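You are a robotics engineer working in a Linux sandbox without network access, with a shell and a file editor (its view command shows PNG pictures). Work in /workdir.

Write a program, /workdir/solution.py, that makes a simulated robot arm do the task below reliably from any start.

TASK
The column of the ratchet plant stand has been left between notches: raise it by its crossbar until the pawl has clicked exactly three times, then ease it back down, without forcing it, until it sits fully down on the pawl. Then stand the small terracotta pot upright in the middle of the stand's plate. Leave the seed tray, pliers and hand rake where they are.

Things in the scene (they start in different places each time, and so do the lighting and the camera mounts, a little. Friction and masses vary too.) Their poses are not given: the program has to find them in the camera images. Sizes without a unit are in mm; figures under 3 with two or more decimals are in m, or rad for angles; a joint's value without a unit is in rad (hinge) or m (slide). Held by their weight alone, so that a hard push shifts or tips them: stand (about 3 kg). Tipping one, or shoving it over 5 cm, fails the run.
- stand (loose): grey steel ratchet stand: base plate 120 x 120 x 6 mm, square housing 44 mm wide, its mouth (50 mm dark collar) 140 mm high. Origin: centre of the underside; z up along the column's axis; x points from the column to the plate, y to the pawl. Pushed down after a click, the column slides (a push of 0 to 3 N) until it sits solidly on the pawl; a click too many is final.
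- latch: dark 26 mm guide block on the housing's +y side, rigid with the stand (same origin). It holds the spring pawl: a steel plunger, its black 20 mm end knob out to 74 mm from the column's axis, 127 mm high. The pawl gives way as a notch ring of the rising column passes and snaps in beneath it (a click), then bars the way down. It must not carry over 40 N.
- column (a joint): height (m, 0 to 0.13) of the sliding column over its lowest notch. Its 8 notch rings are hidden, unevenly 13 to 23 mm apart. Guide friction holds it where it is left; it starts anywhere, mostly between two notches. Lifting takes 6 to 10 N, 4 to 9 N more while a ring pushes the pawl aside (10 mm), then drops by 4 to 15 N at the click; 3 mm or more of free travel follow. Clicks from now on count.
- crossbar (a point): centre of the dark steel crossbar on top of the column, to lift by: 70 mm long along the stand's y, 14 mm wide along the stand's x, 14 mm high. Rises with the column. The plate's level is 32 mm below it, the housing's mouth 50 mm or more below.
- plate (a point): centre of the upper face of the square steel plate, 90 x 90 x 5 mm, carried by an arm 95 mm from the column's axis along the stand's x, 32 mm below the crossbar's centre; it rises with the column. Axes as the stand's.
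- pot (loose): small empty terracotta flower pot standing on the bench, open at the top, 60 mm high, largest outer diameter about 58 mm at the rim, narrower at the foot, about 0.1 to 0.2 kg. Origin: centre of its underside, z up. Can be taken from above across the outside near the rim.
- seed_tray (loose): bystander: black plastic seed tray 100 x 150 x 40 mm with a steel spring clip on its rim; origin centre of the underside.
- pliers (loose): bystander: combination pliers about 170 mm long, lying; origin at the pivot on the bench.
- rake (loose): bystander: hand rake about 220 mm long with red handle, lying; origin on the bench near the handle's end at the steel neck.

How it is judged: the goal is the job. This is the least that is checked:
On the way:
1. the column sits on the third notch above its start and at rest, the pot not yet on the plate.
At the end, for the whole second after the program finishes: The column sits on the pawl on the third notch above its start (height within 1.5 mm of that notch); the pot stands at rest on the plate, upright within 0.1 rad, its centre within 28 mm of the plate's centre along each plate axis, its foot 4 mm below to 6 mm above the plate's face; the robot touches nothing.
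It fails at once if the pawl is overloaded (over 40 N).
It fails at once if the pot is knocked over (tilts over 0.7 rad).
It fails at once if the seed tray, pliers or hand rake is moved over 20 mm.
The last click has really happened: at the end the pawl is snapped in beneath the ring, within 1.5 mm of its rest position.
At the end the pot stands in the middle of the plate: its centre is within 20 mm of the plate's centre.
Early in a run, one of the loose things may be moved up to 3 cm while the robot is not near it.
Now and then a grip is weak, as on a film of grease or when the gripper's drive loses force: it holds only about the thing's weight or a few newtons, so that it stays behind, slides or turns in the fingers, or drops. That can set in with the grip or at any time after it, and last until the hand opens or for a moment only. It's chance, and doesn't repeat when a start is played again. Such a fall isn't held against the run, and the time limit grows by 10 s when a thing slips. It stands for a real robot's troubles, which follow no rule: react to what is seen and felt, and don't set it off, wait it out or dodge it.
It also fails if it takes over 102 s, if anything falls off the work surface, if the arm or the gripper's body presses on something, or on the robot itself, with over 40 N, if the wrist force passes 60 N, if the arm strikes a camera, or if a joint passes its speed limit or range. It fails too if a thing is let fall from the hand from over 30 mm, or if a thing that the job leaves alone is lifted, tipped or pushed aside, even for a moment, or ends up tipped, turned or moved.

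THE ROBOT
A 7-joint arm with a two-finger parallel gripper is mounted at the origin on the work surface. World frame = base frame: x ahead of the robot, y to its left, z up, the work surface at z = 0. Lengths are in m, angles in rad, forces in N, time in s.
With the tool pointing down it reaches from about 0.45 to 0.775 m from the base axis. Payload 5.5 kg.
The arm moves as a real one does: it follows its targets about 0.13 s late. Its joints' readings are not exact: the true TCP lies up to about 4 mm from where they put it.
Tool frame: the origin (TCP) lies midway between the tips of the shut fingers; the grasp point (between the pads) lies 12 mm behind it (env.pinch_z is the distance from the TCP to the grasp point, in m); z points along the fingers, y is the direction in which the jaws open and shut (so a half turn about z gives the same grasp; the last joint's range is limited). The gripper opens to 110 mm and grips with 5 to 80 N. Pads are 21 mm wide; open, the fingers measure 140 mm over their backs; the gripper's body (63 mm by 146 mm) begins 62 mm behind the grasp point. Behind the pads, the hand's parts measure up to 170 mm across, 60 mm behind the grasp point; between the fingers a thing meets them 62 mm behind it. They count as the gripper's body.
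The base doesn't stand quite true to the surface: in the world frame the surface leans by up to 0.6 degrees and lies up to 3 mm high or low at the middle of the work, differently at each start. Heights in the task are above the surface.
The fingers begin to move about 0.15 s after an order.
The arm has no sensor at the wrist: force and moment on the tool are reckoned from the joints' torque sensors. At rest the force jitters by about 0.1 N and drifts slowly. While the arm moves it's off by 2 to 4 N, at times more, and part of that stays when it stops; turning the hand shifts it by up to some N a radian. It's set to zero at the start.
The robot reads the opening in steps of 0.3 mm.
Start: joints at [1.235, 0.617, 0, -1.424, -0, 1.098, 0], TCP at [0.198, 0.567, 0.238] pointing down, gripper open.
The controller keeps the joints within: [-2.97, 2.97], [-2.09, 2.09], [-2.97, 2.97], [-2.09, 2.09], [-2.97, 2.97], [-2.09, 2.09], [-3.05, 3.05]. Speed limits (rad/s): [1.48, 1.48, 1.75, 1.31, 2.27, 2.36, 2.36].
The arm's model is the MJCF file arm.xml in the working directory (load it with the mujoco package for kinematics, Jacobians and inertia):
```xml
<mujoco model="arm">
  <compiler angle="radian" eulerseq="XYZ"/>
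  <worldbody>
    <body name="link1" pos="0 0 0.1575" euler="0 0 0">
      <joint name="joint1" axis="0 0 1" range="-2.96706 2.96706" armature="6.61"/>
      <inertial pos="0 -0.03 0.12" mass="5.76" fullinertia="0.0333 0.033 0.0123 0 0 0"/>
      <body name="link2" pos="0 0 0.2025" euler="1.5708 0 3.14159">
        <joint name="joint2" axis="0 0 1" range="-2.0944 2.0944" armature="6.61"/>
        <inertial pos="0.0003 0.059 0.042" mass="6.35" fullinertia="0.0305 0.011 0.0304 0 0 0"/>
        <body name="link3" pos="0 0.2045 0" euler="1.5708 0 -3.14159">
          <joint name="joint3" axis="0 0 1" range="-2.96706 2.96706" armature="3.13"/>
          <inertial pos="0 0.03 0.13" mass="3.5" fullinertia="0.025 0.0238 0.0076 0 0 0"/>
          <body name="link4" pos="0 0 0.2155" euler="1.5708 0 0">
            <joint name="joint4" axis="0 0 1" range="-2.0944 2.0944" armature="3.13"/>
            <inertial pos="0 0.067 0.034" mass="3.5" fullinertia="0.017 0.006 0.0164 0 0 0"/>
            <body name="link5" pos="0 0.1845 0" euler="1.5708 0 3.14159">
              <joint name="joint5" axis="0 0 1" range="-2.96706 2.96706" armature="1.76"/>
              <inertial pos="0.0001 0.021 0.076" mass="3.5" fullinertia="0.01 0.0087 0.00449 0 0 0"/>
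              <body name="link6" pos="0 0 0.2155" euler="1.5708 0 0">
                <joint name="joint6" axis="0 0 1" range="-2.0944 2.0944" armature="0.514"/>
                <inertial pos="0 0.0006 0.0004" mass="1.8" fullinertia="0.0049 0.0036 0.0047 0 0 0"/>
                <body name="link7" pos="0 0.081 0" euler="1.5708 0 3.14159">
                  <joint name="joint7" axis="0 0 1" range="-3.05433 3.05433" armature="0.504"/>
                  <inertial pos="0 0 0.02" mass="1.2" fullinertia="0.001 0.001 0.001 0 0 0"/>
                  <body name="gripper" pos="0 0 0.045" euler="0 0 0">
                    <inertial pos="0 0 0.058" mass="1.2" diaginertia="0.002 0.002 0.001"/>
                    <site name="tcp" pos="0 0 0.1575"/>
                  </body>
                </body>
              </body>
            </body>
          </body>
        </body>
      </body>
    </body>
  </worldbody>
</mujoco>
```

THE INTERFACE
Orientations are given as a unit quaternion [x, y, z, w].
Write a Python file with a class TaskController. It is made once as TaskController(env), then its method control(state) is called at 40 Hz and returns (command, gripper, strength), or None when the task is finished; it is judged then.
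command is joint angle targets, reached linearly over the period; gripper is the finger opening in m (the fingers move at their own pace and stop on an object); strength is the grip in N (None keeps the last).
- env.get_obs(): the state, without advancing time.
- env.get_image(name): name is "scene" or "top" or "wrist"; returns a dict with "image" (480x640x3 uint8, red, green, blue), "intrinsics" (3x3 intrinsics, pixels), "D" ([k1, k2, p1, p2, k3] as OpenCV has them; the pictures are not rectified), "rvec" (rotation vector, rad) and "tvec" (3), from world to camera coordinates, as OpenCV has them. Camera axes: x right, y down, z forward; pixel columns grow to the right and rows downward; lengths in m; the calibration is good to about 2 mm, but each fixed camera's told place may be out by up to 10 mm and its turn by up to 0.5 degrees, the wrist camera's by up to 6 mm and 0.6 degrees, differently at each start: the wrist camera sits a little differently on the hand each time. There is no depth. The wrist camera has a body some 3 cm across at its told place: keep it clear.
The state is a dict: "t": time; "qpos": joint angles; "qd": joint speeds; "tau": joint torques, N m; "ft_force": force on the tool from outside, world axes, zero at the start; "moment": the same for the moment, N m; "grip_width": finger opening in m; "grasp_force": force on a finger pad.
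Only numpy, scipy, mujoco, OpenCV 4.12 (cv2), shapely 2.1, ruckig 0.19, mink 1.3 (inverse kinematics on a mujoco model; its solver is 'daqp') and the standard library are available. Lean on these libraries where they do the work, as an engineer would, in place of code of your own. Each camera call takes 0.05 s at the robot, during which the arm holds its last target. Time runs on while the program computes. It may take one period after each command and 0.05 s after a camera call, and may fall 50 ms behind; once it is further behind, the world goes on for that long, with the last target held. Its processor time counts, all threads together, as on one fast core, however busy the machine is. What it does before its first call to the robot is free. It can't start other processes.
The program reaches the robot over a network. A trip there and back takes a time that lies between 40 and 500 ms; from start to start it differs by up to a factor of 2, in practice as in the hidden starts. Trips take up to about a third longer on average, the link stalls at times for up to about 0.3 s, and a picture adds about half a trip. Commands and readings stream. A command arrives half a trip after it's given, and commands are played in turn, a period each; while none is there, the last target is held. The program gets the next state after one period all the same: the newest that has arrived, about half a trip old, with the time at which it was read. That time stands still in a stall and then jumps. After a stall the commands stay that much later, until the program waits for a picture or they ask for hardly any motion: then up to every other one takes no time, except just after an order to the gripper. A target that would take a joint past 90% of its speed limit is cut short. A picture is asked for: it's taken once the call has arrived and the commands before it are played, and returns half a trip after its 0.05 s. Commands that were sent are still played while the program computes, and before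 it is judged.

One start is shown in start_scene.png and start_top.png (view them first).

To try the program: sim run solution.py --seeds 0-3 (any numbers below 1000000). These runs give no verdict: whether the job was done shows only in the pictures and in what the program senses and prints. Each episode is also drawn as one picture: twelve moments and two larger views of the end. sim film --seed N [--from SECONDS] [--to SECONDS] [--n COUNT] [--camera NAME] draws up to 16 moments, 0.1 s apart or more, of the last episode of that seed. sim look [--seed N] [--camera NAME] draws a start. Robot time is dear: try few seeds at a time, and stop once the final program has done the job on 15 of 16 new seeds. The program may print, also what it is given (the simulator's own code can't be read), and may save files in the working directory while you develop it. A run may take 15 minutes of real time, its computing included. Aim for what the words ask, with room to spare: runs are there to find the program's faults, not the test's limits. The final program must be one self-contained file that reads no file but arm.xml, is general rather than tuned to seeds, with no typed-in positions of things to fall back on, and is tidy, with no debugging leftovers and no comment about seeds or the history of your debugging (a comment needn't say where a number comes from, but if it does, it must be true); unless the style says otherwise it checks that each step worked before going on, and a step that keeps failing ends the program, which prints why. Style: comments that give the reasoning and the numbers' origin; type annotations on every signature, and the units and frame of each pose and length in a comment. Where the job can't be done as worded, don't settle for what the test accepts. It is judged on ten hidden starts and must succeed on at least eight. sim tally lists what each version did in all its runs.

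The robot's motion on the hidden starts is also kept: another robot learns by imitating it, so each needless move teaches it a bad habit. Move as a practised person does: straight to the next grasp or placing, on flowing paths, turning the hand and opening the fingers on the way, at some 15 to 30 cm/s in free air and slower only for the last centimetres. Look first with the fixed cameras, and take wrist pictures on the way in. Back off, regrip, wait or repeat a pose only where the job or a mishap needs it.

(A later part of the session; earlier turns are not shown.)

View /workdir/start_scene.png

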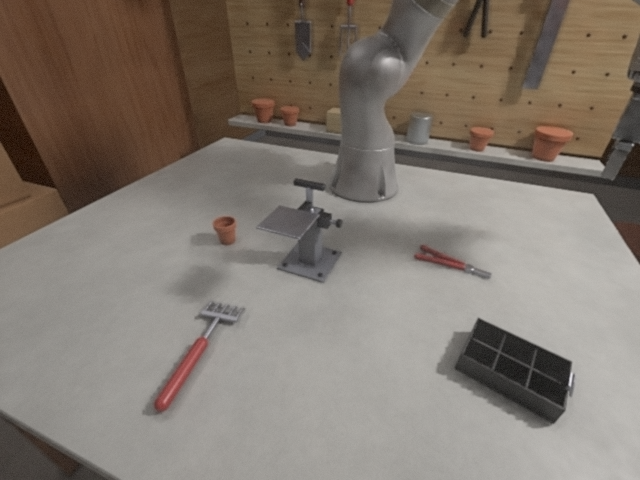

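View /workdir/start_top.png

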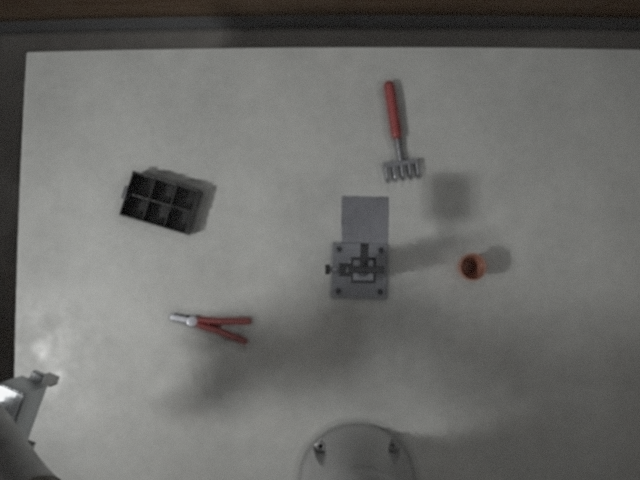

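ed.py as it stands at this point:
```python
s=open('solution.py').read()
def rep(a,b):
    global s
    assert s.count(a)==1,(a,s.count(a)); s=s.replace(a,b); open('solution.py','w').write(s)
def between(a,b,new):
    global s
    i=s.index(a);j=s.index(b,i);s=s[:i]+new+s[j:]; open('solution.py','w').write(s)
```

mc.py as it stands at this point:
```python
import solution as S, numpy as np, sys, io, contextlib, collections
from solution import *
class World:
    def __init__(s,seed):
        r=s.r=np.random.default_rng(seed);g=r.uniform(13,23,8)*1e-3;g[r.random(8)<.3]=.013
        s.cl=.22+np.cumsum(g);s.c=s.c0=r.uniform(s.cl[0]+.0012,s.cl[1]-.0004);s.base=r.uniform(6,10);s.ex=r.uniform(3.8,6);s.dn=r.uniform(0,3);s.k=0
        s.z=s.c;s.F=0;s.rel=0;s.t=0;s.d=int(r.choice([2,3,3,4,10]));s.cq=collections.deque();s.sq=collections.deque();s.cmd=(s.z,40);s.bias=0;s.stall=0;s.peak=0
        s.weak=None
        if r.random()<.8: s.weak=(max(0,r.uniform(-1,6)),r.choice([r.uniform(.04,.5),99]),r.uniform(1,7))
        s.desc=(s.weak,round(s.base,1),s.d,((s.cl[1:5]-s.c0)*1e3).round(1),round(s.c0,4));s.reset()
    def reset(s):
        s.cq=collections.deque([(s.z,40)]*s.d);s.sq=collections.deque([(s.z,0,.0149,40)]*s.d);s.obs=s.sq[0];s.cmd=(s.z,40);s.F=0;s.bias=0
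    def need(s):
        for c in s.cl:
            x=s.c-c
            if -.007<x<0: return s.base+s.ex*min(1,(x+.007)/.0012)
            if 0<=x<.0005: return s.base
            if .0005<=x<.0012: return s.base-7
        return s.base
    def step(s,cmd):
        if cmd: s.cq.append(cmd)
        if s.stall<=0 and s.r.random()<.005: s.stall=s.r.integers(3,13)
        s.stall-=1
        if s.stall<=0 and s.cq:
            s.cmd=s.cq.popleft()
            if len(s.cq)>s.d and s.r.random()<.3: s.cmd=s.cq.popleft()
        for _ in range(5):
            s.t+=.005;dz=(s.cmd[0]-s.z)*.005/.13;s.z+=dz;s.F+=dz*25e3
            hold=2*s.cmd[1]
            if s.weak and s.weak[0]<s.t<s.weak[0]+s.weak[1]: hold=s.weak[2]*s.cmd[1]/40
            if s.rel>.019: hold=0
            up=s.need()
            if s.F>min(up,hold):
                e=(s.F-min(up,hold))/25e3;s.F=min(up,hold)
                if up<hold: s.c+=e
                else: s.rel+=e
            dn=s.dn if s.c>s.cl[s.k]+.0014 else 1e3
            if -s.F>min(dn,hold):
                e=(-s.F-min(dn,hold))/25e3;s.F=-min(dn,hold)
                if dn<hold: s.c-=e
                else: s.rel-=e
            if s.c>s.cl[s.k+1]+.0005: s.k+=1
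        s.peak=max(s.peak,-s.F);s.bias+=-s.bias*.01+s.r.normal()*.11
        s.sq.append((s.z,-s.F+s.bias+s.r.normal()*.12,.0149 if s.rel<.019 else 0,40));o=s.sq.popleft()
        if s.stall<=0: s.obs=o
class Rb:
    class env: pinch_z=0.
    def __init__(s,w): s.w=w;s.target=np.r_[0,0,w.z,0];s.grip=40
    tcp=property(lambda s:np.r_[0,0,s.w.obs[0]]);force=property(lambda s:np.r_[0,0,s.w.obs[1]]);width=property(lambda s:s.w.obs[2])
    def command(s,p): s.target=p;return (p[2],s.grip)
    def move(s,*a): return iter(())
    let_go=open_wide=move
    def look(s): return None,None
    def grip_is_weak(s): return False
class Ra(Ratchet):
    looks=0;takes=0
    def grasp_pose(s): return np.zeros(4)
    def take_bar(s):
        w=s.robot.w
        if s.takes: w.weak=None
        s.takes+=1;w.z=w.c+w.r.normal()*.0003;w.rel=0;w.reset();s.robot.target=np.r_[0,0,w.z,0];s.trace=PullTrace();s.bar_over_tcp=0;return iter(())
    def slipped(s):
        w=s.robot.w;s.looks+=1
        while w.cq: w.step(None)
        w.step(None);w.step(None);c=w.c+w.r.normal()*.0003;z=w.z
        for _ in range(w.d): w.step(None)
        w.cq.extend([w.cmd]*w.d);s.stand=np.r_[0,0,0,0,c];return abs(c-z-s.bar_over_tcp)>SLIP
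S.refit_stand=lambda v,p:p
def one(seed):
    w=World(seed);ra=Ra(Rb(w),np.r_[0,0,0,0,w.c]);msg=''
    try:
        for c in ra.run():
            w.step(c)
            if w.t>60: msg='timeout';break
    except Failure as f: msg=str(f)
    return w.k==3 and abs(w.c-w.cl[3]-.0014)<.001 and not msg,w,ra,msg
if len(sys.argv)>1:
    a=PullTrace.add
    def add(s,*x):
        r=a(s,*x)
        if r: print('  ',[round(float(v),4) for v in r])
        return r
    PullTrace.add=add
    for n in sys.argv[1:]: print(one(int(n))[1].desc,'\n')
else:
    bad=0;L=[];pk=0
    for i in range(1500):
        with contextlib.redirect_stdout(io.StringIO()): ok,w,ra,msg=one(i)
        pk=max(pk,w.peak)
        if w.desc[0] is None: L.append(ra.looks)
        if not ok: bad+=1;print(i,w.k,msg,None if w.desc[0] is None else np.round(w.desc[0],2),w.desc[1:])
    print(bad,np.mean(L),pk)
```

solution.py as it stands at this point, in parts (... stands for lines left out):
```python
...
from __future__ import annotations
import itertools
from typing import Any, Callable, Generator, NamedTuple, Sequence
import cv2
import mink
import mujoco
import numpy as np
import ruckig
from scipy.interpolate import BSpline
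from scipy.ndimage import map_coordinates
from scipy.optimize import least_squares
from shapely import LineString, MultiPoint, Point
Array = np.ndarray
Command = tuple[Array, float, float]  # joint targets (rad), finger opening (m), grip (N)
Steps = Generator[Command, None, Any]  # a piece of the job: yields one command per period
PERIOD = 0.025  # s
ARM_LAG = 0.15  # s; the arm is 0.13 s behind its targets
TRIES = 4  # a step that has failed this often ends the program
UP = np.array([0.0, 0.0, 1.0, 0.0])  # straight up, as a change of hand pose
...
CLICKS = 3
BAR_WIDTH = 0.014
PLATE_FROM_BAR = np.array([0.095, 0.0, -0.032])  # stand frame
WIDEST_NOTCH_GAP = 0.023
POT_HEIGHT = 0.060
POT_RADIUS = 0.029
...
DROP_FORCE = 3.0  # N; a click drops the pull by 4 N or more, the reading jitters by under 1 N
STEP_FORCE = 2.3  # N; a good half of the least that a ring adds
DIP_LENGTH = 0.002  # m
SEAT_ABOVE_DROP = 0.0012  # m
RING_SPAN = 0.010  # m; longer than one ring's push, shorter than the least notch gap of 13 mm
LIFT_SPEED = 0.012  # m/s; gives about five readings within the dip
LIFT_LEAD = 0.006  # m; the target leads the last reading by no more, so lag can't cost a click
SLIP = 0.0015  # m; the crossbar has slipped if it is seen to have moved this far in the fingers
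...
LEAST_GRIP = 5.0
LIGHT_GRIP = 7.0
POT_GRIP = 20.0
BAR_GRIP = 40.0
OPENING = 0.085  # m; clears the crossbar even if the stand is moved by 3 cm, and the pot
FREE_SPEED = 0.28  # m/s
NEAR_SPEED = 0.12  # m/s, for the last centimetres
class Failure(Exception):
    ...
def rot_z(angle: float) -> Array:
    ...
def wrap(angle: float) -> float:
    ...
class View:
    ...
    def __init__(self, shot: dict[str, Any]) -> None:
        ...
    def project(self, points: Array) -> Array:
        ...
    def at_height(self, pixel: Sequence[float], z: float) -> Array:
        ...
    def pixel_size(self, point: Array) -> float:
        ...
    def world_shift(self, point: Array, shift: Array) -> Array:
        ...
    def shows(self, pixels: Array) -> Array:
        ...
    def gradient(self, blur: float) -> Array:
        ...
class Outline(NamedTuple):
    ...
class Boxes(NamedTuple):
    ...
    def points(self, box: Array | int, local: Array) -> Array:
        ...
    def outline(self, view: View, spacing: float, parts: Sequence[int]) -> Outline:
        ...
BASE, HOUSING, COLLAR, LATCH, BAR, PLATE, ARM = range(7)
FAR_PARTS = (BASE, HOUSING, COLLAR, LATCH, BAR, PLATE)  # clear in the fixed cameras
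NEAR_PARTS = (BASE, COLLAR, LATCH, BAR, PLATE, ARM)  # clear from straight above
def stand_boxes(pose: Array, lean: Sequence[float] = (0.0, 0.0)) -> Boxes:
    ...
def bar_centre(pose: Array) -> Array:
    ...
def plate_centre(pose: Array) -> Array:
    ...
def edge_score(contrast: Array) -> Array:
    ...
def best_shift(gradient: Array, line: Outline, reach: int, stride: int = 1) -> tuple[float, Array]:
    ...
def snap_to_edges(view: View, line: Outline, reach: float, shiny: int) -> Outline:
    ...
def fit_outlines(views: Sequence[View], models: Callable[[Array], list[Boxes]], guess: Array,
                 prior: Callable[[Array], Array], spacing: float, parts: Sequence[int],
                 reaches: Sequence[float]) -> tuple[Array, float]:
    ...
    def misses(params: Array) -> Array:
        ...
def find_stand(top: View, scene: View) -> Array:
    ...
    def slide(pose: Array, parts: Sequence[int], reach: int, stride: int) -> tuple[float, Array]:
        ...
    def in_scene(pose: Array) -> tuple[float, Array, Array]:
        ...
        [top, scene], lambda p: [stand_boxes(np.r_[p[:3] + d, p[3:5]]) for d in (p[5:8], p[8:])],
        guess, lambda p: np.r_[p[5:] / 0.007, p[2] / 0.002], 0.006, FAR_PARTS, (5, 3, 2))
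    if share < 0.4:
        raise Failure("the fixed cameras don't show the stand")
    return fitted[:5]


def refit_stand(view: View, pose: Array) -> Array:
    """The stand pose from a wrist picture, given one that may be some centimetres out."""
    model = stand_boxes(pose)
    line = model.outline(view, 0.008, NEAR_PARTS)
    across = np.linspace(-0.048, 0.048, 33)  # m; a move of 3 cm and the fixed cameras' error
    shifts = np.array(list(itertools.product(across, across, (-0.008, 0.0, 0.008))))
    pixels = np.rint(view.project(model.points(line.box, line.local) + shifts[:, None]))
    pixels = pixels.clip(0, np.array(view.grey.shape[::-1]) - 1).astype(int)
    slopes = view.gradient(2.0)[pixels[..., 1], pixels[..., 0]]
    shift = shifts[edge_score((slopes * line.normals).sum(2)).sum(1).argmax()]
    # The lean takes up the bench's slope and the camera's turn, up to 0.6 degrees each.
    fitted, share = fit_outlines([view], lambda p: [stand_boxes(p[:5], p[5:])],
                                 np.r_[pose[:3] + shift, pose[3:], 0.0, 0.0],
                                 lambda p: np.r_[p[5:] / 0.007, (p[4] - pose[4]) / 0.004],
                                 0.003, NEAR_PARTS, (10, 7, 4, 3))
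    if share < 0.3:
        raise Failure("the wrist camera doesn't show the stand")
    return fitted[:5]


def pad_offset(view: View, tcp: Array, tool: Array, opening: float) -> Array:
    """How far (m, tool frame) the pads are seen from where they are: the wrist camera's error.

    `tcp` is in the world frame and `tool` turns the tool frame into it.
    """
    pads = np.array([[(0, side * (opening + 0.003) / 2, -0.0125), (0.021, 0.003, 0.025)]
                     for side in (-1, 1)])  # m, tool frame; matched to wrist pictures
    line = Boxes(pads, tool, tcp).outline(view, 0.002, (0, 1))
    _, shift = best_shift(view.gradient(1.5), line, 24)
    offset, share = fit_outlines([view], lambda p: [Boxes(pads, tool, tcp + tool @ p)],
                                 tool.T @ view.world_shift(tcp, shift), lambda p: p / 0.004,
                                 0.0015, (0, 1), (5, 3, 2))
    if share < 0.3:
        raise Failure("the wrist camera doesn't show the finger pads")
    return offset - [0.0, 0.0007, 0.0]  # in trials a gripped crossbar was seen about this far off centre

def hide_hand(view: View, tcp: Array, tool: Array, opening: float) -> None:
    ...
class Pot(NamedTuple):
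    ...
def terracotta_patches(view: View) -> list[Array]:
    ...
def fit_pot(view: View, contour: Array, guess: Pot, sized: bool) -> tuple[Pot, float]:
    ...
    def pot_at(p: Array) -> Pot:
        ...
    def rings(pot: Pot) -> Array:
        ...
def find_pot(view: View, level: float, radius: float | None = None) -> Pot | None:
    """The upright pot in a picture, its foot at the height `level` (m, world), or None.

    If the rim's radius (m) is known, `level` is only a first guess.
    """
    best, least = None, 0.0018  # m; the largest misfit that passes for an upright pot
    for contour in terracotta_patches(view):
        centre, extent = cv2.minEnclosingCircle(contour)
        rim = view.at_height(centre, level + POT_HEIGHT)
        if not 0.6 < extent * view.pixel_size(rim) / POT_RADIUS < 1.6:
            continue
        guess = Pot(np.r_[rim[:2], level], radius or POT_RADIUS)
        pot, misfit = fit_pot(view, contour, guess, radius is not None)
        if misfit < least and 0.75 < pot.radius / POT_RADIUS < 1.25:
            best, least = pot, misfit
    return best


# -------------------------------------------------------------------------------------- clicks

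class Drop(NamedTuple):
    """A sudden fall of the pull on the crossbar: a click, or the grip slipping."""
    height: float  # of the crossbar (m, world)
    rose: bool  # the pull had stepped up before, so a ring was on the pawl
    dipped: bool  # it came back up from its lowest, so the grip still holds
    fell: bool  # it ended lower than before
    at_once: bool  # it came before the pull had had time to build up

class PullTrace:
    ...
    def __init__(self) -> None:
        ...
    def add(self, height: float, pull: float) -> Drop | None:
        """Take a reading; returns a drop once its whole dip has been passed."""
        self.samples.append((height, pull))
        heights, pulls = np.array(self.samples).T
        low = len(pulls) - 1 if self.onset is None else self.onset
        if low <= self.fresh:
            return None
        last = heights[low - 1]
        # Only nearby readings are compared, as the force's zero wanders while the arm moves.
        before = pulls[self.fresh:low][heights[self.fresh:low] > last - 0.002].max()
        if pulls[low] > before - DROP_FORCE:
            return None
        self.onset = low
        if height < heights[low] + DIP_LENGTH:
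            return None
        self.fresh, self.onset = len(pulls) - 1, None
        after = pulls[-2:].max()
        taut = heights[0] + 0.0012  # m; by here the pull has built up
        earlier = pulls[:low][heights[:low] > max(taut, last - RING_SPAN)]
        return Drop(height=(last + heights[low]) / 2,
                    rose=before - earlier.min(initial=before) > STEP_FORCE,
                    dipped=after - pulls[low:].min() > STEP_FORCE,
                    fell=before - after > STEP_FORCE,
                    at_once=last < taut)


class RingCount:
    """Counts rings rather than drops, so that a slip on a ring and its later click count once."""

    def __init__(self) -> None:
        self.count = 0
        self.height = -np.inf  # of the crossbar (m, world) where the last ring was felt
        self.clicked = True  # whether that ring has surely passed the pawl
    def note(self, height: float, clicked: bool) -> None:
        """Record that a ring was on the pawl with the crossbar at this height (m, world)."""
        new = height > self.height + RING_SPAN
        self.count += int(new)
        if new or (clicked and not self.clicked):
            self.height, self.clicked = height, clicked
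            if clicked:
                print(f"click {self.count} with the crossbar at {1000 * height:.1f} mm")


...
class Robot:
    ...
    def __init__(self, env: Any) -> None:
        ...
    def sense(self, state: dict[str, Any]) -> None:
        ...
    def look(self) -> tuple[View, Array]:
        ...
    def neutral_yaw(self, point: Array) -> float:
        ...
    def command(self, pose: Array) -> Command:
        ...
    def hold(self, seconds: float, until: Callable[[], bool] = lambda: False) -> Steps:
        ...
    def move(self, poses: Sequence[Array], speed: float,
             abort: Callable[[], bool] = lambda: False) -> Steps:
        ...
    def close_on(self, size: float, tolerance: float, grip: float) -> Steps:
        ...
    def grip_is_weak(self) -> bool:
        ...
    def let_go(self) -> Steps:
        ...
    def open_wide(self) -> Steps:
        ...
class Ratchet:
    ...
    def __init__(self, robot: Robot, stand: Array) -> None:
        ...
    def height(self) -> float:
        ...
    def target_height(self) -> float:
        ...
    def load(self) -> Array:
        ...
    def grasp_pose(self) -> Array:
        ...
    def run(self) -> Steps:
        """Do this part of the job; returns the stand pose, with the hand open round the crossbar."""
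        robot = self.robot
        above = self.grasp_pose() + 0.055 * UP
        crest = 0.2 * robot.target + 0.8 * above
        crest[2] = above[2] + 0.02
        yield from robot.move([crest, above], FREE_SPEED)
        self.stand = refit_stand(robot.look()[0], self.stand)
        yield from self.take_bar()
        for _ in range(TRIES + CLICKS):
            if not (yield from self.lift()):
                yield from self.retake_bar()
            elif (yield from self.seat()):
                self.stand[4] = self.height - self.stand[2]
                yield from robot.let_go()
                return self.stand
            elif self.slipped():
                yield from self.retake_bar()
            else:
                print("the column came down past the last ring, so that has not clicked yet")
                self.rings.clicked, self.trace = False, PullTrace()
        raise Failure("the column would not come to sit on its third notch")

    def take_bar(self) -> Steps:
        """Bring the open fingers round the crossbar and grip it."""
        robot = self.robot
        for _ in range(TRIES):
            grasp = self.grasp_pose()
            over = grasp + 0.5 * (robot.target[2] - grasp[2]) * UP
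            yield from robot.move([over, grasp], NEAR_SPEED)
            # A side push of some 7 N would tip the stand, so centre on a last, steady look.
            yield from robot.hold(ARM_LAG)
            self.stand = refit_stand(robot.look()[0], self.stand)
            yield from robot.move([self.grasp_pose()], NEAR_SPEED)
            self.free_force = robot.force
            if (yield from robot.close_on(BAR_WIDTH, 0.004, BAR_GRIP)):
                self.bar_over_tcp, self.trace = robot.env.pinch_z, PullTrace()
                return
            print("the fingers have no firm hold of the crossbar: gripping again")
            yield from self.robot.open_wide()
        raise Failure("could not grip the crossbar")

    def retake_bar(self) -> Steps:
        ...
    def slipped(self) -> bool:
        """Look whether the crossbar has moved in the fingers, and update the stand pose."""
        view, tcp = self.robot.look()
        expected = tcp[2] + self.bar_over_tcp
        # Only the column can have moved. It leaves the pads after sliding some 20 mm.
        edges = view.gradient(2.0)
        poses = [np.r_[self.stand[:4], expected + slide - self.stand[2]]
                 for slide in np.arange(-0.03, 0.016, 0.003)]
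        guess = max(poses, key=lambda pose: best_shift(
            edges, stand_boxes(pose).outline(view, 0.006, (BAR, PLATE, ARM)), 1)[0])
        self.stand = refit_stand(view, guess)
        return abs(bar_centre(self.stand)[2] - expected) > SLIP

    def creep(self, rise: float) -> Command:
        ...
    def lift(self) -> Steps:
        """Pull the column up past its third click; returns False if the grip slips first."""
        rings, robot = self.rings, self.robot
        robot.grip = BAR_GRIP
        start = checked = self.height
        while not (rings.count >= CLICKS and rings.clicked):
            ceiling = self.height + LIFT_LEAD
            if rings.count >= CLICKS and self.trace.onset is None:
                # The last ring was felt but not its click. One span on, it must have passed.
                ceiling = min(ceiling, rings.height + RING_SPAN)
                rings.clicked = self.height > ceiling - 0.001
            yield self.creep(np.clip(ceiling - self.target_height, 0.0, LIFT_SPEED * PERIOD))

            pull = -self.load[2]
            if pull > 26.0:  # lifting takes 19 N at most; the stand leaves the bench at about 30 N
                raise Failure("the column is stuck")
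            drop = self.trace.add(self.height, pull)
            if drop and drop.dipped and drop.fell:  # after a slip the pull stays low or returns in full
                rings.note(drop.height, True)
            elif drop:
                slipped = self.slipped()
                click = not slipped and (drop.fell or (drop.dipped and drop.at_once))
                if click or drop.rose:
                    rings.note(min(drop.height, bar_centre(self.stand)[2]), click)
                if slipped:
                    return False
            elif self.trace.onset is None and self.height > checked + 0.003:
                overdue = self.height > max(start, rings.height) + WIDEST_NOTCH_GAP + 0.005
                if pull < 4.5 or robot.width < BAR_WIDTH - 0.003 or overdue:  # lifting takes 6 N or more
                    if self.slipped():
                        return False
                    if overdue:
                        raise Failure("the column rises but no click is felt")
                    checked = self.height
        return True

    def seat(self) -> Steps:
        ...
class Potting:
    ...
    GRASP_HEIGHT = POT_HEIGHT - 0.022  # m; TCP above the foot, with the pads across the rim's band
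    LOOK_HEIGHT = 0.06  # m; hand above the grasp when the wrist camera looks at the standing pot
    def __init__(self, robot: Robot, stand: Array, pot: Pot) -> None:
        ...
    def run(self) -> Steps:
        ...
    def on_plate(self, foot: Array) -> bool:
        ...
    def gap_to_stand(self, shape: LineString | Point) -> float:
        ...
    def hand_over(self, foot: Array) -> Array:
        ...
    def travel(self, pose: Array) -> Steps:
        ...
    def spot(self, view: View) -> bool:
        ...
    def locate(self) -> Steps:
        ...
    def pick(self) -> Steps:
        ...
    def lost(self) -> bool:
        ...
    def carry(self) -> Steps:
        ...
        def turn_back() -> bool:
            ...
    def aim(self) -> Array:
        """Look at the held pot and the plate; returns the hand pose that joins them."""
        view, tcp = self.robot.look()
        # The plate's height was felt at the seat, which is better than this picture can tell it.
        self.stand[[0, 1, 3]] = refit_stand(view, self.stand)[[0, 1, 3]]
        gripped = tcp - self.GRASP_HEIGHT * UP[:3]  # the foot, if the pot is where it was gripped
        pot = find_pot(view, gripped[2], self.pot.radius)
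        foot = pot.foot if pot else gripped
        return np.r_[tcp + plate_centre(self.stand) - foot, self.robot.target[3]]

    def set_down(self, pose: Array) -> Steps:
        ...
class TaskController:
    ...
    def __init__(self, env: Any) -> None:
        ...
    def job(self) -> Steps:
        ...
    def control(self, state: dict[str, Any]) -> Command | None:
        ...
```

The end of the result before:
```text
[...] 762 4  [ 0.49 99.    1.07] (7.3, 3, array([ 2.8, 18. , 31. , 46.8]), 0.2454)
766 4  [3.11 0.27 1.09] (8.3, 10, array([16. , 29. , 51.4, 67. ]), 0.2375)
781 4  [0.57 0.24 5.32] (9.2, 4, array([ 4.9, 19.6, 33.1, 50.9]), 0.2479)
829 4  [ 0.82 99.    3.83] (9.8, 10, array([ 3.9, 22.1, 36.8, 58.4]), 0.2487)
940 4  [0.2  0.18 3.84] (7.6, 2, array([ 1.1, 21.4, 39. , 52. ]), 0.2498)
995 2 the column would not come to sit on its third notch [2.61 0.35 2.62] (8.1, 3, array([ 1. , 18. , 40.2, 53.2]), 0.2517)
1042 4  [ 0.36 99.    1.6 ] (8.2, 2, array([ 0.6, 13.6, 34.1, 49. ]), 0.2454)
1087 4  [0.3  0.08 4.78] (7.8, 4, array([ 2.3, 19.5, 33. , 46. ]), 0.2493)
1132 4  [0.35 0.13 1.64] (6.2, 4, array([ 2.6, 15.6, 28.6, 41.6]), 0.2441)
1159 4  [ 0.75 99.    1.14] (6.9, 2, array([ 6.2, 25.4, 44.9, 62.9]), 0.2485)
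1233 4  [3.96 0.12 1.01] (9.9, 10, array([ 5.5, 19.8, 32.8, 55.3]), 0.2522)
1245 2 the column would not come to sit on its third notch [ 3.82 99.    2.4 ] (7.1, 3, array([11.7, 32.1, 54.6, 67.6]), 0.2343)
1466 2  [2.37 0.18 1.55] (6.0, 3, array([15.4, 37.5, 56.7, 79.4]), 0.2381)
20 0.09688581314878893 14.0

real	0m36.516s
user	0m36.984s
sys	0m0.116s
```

```bash
cd /workdir; python mc.py 272 433 468 573 766 995 1233 1245 1466; cat > t9.py <<'E'
from solution import *
import solution as So, pickle,sys
class Env:
    pinch_z=.0125
    def get_obs(s): return s.s[2]
    def get_image(s,n): return s.s[1]
fo=So.fit_outlines;X=[]
def f(*a):
    r=fo(*a);X.append(r[0]);return r
So.fit_outlines=f
for n in sys.argv[1:]:
    L,S=pickle.load(open(f'data/run{n}.pkl','rb'));e=Env();e.s=S[0];r=Robot(e);p=find_stand(View(S[1][1]),View(S[2][1]));o=[]
    for k in (3,4):
        e.s=S[k];v=r.look()[0];p=refit_stand(v,p);m=stand_boxes(X[-1][:5],X[-1][5:])
        ys=np.arange(.068,.086,.00025);pr=np.mean([map_coordinates(v.grey,v.project(np.c_[ys*0+a,ys,ys*0+.135]@m.rotation.T+m.origin).T[::-1],order=1) for a in np.linspace(-.006,.006,7)],0);g=pr[4:]-pr[:-4]
        o.append(round(ys[2:-2][g.argmax()]*1e3,2))
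    print(n,*o)
E
python t9.py 0 1 2 3 4 5 6 7 8 9
```

```text
   [0.2545, 0.0, 1.0, 1.0, 0.0]
click 1 with the crossbar at 254.5 mm
   [0.274, 1.0, 1.0, 1.0, 0.0]
click 2 with the crossbar at 274.0 mm
   [0.2845, 1.0, 1.0, 1.0, 0.0]
click 3 with the crossbar at 284.5 mm
the crossbar slipped in the fingers: gripping again
the column came down past the last ring, so that has not clicked yet
the column came down past the last ring, so that has not clicked yet
the column came down past the last ring, so that has not clicked yet
the column came down past the last ring, so that has not clicked yet
the column came down past the last ring, so that has not clicked yet
the column came down past the last ring, so that has not clicked yet
((3.1850156236363256, np.float64(0.181543021998048), 1.5366063630176563), 8.1, 2, array([ 5.8, 25.3, 45.2, 60.6]), 0.2481) 

   [0.2565, 1.0, 1.0, 1.0, 0.0]
click 1 with the crossbar at 256.5 mm
   [0.2694, 1.0, 1.0, 1.0, 0.0]
click 2 with the crossbar at 269.4 mm
   [0.2796, 1.0, 0.0, 1.0, 0.0]
the crossbar slipped in the fingers: gripping again
the column came down past the last ring, so that has not clicked yet
the column came down past the last ring, so that has not clicked yet
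the column came down past the last ring, so that has not clicked yet
the column came down past the last ring, so that has not clicked yet
the column came down past the last ring, so that has not clicked yet
the column came down past the last ring, so that has not clicked yet
((3.2633099556670473, np.float64(99.0), 4.355236124047897), 8.4, 2, array([13.3, 26.3, 47.3, 60.3]), 0.2424) 

   [0.2513, 0.0, 1.0, 0.0, 1.0]
click 1 with the crossbar at 251.3 mm
   [0.2643, 1.0, 1.0, 1.0, 0.0]
click 2 with the crossbar at 264.3 mm
   [0.2774, 1.0, 1.0, 1.0, 0.0]
click 3 with the crossbar at 277.4 mm
the column sits on the pawl, crossbar at 277.7 mm
((0.18981742866346218, np.float64(0.04023086507793602), 5.050619364605392), 9.2, 2, array([12.6, 25.6, 39.2, 52.2]), 0.2504) 

   [0.2579, 1.0, 1.0, 1.0, 0.0]
click 1 with the crossbar at 257.9 mm
   [0.2708, 1.0, 1.0, 1.0, 0.0]
click 2 with the crossbar at 270.8 mm
   [0.2771, 1.0, 1.0, 0.0, 0.0]
the crossbar slipped in the fingers: gripping again
   [0.2845, 0.0, 1.0, 0.0, 0.0]
   [0.2971, 0.0, 1.0, 1.0, 0.0]
click 3 with the crossbar at 297.1 mm
the column sits on the pawl, crossbar at 297.7 mm
((3.30396179890083, np.float64(0.10737168389157284), 3.744420148981028), 9.5, 10, array([ 7.6, 20.6, 34.1, 47.1]), 0.2496) 

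   [0.2547, 1.0, 1.0, 1.0, 0.0]
click 1 with the crossbar at 254.7 mm
   [0.2645, 1.0, 0.0, 1.0, 0.0]
the crossbar slipped in the fingers: gripping again
   [0.29, 1.0, 1.0, 1.0, 0.0]
click 2 with the crossbar at 290.0 mm
   [0.3057, 1.0, 1.0, 1.0, 0.0]
click 3 with the crossbar at 305.7 mm
the column sits on the pawl, crossbar at 306.4 mm
((3.1120929644246225, np.float64(0.2684180218890014), 1.0880764728548848), 8.3, 10, array([16. , 29. , 51.4, 67. ]), 0.2375) 

   [0.253, 0.0, 1.0, 1.0, 0.0]
click 1 with the crossbar at 253.0 mm
   [0.2701, 1.0, 1.0, 1.0, 0.0]
click 2 with the crossbar at 270.1 mm
   [0.2806, 1.0, 0.0, 1.0, 0.0]
the crossbar slipped in the fingers: gripping again
the column came down past the last ring, so that has not clicked yet
the column came down past the last ring, so that has not clicked yet
the column came down past the last ring, so that has not clicked yet
the column came down past the last ring, so that has not clicked yet
the column came down past the last ring, so that has not clicked yet
the column came down past the last ring, so that has not clicked yet
((2.6103916266818294, np.float64(0.354265499779553), 2.622526495077078), 8.1, 3, array([ 1. , 18. , 40.2, 53.2]), 0.2517) 

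   [0.2587, 0.0, 0.0, 1.0, 0.0]
click 1 with the crossbar at 258.7 mm
   [0.2725, 0.0, 1.0, 1.0, 0.0]
click 2 with the crossbar at 272.5 mm
   [0.2796, 1.0, 1.0, 0.0, 0.0]
the crossbar slipped in the fingers: gripping again
   [0.3079, 1.0, 1.0, 1.0, 0.0]
click 3 with the crossbar at 307.9 mm
the column sits on the pawl, crossbar at 308.4 mm
((3.9606166915603813, np.float64(0.11743103132778382), 1.0140236256549195), 9.9, 10, array([ 5.5, 19.8, 32.8, 55.3]), 0.2522) 

   [0.2466, 1.0, 1.0, 1.0, 0.0]
click 1 with the crossbar at 246.6 mm
   [0.267, 1.0, 1.0, 1.0, 0.0]
click 2 with the crossbar at 267.0 mm
   [0.2778, 1.0, 0.0, 1.0, 0.0]
the crossbar slipped in the fingers: gripping again
the column came down past the last ring, so that has not clicked yet
the column came down past the last ring, so that has not clicked yet
the column came down past the last ring, so that has not clicked yet
the column came down past the last ring, so that has not clicked yet
the column came down past the last ring, so that has not clicked yet
the column came down past the last ring, so that has not clicked yet
((3.8206250776191037, np.float64(99.0), 2.4032278740416553), 7.1, 3, array([11.7, 32.1, 54.6, 67.6]), 0.2343) 

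   [0.2537, 1.0, 1.0, 1.0, 0.0]
click 1 with the crossbar at 253.7 mm
   [0.2639, 1.0, 0.0, 1.0, 0.0]
the crossbar slipped in the fingers: gripping again
   [0.2761, 1.0, 1.0, 1.0, 0.0]
click 3 with the crossbar at 276.1 mm
the column sits on the pawl, crossbar at 276.8 mm
((2.3683666075196865, np.float64(0.1833409835423384), 1.553881023509927), 6.0, 3, array([15.4, 37.5, 56.7, 79.4]), 0.2381) 

0 72.75 72.75
1 74.0 74.25
2 74.0 74.25
3 74.0 74.25
4 74.0 74.0
5 73.75 74.0
6 75.0 75.0
7 74.0 74.0
8 74.0 74.25
9 73.75 74.25
```

```bash
cd /workdir; python - <<'E'
from ed import *
rep('''    fell: bool  # it ended lower than before
    at_once: bool  # it came before the pull had had time to build up
''','''    fell: bool  # it ended lower than before, from a level that a ring may have caused
''')
between("        self.fresh, self.onset = len(pulls) - 1, None","class RingCount",'''        since = heights[self.fresh] + 0.0012  # m; by here the pull has built up
        earlier = pulls[:low][heights[:low] > max(since, last - RING_SPAN)]
        rose = before - earlier.min(initial=before) > STEP_FORCE
        unseen = last < since + 0.008  # a ring's step up would lie before these readings
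        if unseen and self.fresh == 0:
            rose = rose or before > 12.5  # free lifting takes 10 N at most
        after = pulls[-2:].max()
        self.fresh, self.onset = len(pulls) - 1, None
        return Drop(height=(last + heights[low]) / 2, rose=rose,
                    dipped=after - pulls[low:].min() > STEP_FORCE,
                    fell=before - after > STEP_FORCE and (rose or unseen))


''')
rep('''        new = height > self.height + RING_SPAN
''','''        new = height > self.height + RING_SPAN or (self.clicked and not clicked)
''')
rep("click = not slipped and (drop.fell or (drop.dipped and drop.at_once))","click = drop.fell and not slipped")
rep('''def refit_stand(view: View, pose: Array) -> Array:
    """The stand pose from a wrist picture, given one that may be some centimetres out."""''','''def refit_stand(view: View, pose: Array) -> tuple[Array, Boxes]:
    """The stand pose and model from a wrist picture, given a pose that may be centimetres out."""''')
rep('''doesn't show the stand")
    return fitted[:5]


def pad''','''doesn't show the stand")
    return fitted[:5], stand_boxes(fitted[:5], fitted[5:])


def pawl_is_out(view: View, stand: Boxes) -> bool:
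    """Whether a picture from above shows a ring holding the pawl aside, close to its click.

    The knob ends 74 mm from the column's axis; in trials it passed 76 mm some 3 mm before a click.
    """
    def darkness(y: float) -> float:
        """How much darker the knob's line is than its two sides, y m from the axis."""
        across = np.array([-0.005, -0.002, 0.002, 0.005, -0.015, 0.015])  # m, stand frame
        points = np.c_[across, np.full(6, y), np.full(6, 0.135)] @ stand.rotation.T + stand.origin
        grey = map_coordinates(view.grey, view.project(points).T[::-1], order=1, mode="nearest")
        return 1 - grey[:4].mean() / grey[4:].min()

    return darkness(0.076) > max(0.2, darkness(0.072) / 2)


def pad''')
rep('''        self.stand = refit_stand(robot.look()[0], self.stand)
        yield from self.take_bar()''','''        self.stand, _ = refit_stand(robot.look()[0], self.stand)
        yield from self.take_bar()''')
rep('''            self.stand = refit_stand(robot.look()[0], self.stand)
''','''            view, _ = robot.look()
            self.stand, model = refit_stand(view, self.stand)
            if self.rings.count == 0 and pawl_is_out(view, model):
                # Its click may come before the pull has built up, and so go unfelt.
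                print("a ring is already holding the pawl aside")
                self.rings.note(bar_centre(self.stand)[2], False)
''')
rep("self.stand = refit_stand(view, guess)","self.stand, _ = refit_stand(view, guess)")
rep("refit_stand(view, self.stand)[[0, 1, 3]]","refit_stand(view, self.stand)[0][[0, 1, 3]]")
E
sed -i "s/print('  stand',r.round(4),'plate',plate_centre(r).round(4))/print('  stand',r[0].round(4),'bar',bar_centre(r[0])[2].round(4))/" logger.txt
sed -i 's/S.refit_stand=lambda v,p:p/S.refit_stand=lambda v,p:(p,0)/; s/        if s.takes: w.weak=None/        if s.takes: w.weak=None\n        if s.rings.count==0 and 0<w.cl[w.k+1]-w.c<.003: s.rings.note(w.c,False)/' mc.py
python mc.py
sed -i 's/p=refit_stand(v,p);m=.*/p,m=refit_stand(v,p)/; s/        o.append(.*/        D=lambda y:(lambda g:round(float(1-g[:4].mean()\/g[4:].min()),2))(map_coordinates(v.grey,v.project(np.c_[[-.005,-.002,.002,.005,-.015,.015],[y]*6,[.135]*6]@m.rotation.T+m.origin).T[::-1],order=1));o.append((D(.072),D(.074),D(.075),D(.076),bool(pawl_is_out(v,m))))/' t9.py; python t9.py 0 1 2 3 4 5 6 7 8 9
```

```text
176 4  [ 0.6  99.    5.74] (7.3, 3, array([ 4.3, 26.6, 48.3, 61.3]), 0.2432)
209 4  [0.53 0.36 5.61] (6.4, 3, array([ 4.3, 24.2, 37.3, 50.3]), 0.2475)
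272 2 the column would not come to sit on its third notch [3.19 0.18 1.54] (8.1, 2, array([ 5.8, 25.3, 45.2, 60.6]), 0.2481)
281 4  [1.62 0.31 2.59] (8.4, 3, array([ 8.8, 21.8, 39.6, 56.2]), 0.2463)
346 4 the column rises but no click is felt [0.   0.18 4.16] (9.7, 3, array([ 8.9, 22.7, 36.9, 52.9]), 0.2456)
357 4  [2.08 0.05 3.82] (8.8, 3, array([ 5. , 19.4, 32.4, 45.4]), 0.2437)
551 4  [4.2  0.45 1.9 ] (6.6, 3, array([ 7.5, 28.3, 41.3, 62. ]), 0.2407)
573 5 the column rises but no click is felt [3.3  0.11 3.74] (9.5, 10, array([ 7.6, 20.6, 34.1, 47.1]), 0.2496)
598 4  [5.42 0.17 1.88] (6.5, 3, array([11.5, 27.2, 41. , 56.2]), 0.2541)
862 4  [ 0.   99.    1.86] (7.9, 4, array([ 5.8, 18.8, 31.8, 45.2]), 0.2474)
889 4  [ 0.6 99.   3.1] (9.7, 4, array([ 4.1, 19.3, 32.3, 45.3]), 0.2513)
903 4  [ 0.72 99.    5.05] (6.8, 3, array([ 5.7, 24.5, 37.5, 59.9]), 0.2485)
1050 4 the column rises but no click is felt None (6.1, 3, array([ 8.3, 21.3, 35.1, 51.1]), 0.2377)
1078 3 the column rises but no click is felt None (8.0, 10, array([ 8.3, 22.5, 39.3, 56.9]), 0.2482)
1233 4  [3.96 0.12 1.01] (9.9, 10, array([ 5.5, 19.8, 32.8, 55.3]), 0.2522)
1287 4  [ 4.25 99.    6.95] (9.9, 10, array([ 4., 17., 30., 43.]), 0.2482)
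1387 3 the column rises but no click is felt [1.   0.29 1.44] (9.5, 10, array([10.5, 24.6, 39.4, 59.8]), 0.2375)
1400 4  None (6.9, 4, array([ 1.4, 14.4, 37.4, 52.3]), 0.2582)
1460 4 the column rises but no click is felt [ 2.93 99.    6.43] (8.0, 10, array([ 5.6, 24.2, 37.2, 53.6]), 0.2478)
1478 4  [0.45 0.28 1.38] (6.1, 3, array([ 3.8, 20.1, 37. , 50.2]), 0.2422)
20 0.11764705882352941 14.0
0 (0.58, 0.03, 0.01, 0.01, False) (0.58, -0.01, -0.0, 0.01, False)
1 (0.49, 0.28, 0.01, -0.02, False) (0.34, 0.3, 0.07, -0.03, False)
2 (0.65, 0.31, 0.03, -0.02, False) (0.65, 0.46, 0.01, -0.04, False)
3 (0.63, 0.27, -0.0, -0.01, False) (0.63, 0.32, -0.04, -0.03, False)
4 (0.57, 0.26, 0.0, -0.03, False) (0.58, 0.17, -0.02, -0.01, False)
5 (0.64, 0.21, -0.02, -0.03, False) (0.64, 0.22, -0.02, -0.0, False)
6 (0.64, 0.61, 0.34, 0.05, False) (0.63, 0.62, 0.33, 0.01, False)
7 (0.64, 0.33, 0.02, -0.02, False) (0.63, 0.21, -0.03, -0.01, False)
8 (0.66, 0.27, -0.03, -0.05, False) (0.65, 0.49, 0.08, -0.04, False)
9 (0.5, 0.18, 0.01, -0.01, False) (0.5, 0.35, -0.01, -0.03, False)
```

```bash
cd /workdir; python mc.py 1050 1078 1400 272 281 346 357 551 573 598 862 1287 | grep -v "came down"
```

```text
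   [0.2466, 1.0, 1.0, 1.0]
click 1 with the crossbar at 246.6 mm
   [0.2599, 1.0, 0.0, 1.0]
click 2 with the crossbar at 259.9 mm
   [0.2735, 0.0, 1.0, 0.0]
(None, 6.1, 3, array([ 8.3, 21.3, 35.1, 51.1]), 0.2377) 

   [0.2571, 1.0, 0.0, 1.0]
click 1 with the crossbar at 257.1 mm
   [0.2705, 0.0, 1.0, 0.0]
(None, 8.0, 10, array([ 8.3, 22.5, 39.3, 56.9]), 0.2482) 

   [0.2611, 0.0, 0.0, 1.0]
click 1 with the crossbar at 261.1 mm
   [0.2738, 0.0, 1.0, 0.0]
the crossbar slipped in the fingers: gripping again
   [0.2963, 0.0, 1.0, 1.0]
click 2 with the crossbar at 296.3 mm
   [0.3111, 1.0, 1.0, 1.0]
click 3 with the crossbar at 311.1 mm
the column sits on the pawl, crossbar at 311.8 mm
(None, 6.9, 4, array([ 1.4, 14.4, 37.4, 52.3]), 0.2582) 

   [0.2545, 1.0, 1.0, 1.0]
click 1 with the crossbar at 254.5 mm
   [0.274, 1.0, 1.0, 1.0]
click 2 with the crossbar at 274.0 mm
   [0.2845, 0.0, 1.0, 1.0]
click 3 with the crossbar at 284.5 mm
the crossbar slipped in the fingers: gripping again
((3.1850156236363256, np.float64(0.181543021998048), 1.5366063630176563), 8.1, 2, array([ 5.8, 25.3, 45.2, 60.6]), 0.2481) 

   [0.256, 1.0, 1.0, 1.0]
click 1 with the crossbar at 256.0 mm
   [0.2631, 0.0, 1.0, 0.0]
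the crossbar slipped in the fingers: gripping again
   [0.2688, 0.0, 1.0, 0.0]
   [0.2864, 1.0, 1.0, 1.0]
click 2 with the crossbar at 286.4 mm
   [0.3029, 1.0, 1.0, 1.0]
click 3 with the crossbar at 302.9 mm
the column sits on the pawl, crossbar at 303.5 mm
((1.6212875272631373, np.float64(0.30552910992092314), 2.5879386500708526), 8.4, 3, array([ 8.8, 21.8, 39.6, 56.2]), 0.2463) 

   [0.255, 1.0, 1.0, 1.0]
click 1 with the crossbar at 255.0 mm
   [0.2697, 1.0, 0.0, 1.0]
click 2 with the crossbar at 269.7 mm
   [0.2831, 0.0, 1.0, 0.0]
((0, np.float64(0.18435420344981057), 4.16179932262672), 9.7, 3, array([ 8.9, 22.7, 36.9, 52.9]), 0.2456) 

   [0.2499, 1.0, 1.0, 1.0]
click 1 with the crossbar at 249.9 mm
   [0.2645, 1.0, 0.0, 1.0]
click 2 with the crossbar at 264.5 mm
   [0.2771, 0.0, 1.0, 0.0]
   [0.29, 1.0, 1.0, 1.0]
click 3 with the crossbar at 290.0 mm
the column sits on the pawl, crossbar at 290.7 mm
((2.075816006998152, np.float64(0.0506373836984856), 3.815849451355383), 8.8, 3, array([ 5. , 19.4, 32.4, 45.4]), 0.2437) 

   [0.2487, 1.0, 1.0, 1.0]
click 1 with the crossbar at 248.7 mm
   [0.2696, 1.0, 0.0, 1.0]
click 2 with the crossbar at 269.6 mm
   [0.2823, 0.0, 1.0, 0.0]
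the crossbar slipped in the fingers: gripping again
   [0.3031, 1.0, 1.0, 1.0]
click 3 with the crossbar at 303.1 mm
the column sits on the pawl, crossbar at 303.7 mm
((4.200855152915332, np.float64(0.44726675045885883), 1.8980889227162694), 6.6, 3, array([ 7.5, 28.3, 41.3, 62. ]), 0.2407) 

   [0.2579, 1.0, 1.0, 1.0]
click 1 with the crossbar at 257.9 mm
   [0.2708, 1.0, 1.0, 1.0]
click 2 with the crossbar at 270.8 mm
   [0.2771, 0.0, 1.0, 0.0]
the crossbar slipped in the fingers: gripping again
   [0.2845, 0.0, 1.0, 0.0]
   [0.2971, 0.0, 1.0, 0.0]
((3.30396179890083, np.float64(0.10737168389157284), 3.744420148981028), 9.5, 10, array([ 7.6, 20.6, 34.1, 47.1]), 0.2496) 

   [0.2662, 1.0, 1.0, 1.0]
click 1 with the crossbar at 266.2 mm
   [0.2826, 1.0, 0.0, 1.0]
click 2 with the crossbar at 282.6 mm
   [0.2957, 0.0, 1.0, 0.0]
   [0.3107, 1.0, 0.0, 1.0]
the crossbar slipped in the fingers: gripping again
the column sits on the pawl, crossbar at 311.6 mm
((5.424848594644289, np.float64(0.17180079340178686), 1.8774379847588976), 6.5, 3, array([11.5, 27.2, 41. , 56.2]), 0.2541) 

the crossbar slipped in the fingers: gripping again
   [0.2534, 0.0, 1.0, 1.0]
click 1 with the crossbar at 253.4 mm
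   [0.267, 1.0, 0.0, 1.0]
click 2 with the crossbar at 267.0 mm
   [0.2797, 0.0, 1.0, 0.0]
   [0.2928, 1.0, 1.0, 1.0]
click 3 with the crossbar at 292.8 mm
the column sits on the pawl, crossbar at 293.5 mm
((0, np.float64(99.0), 1.860560372547136), 7.9, 4, array([ 5.8, 18.8, 31.8, 45.2]), 0.2474) 

   [0.2533, 1.0, 0.0, 1.0]
click 1 with the crossbar at 253.3 mm
   [0.2663, 0.0, 1.0, 0.0]
   [0.2738, 0.0, 0.0, 1.0]
the crossbar slipped in the fingers: gripping again
   [0.2786, 1.0, 1.0, 1.0]
click 2 with the crossbar at 278.6 mm
   [0.2915, 1.0, 1.0, 1.0]
click 3 with the crossbar at 291.5 mm
the column sits on the pawl, crossbar at 292.2 mm
((4.248962290468037, np.float64(99.0), 6.953041663345987), 9.9, 10, array([ 4., 17., 30., 43.]), 0.2482)
```

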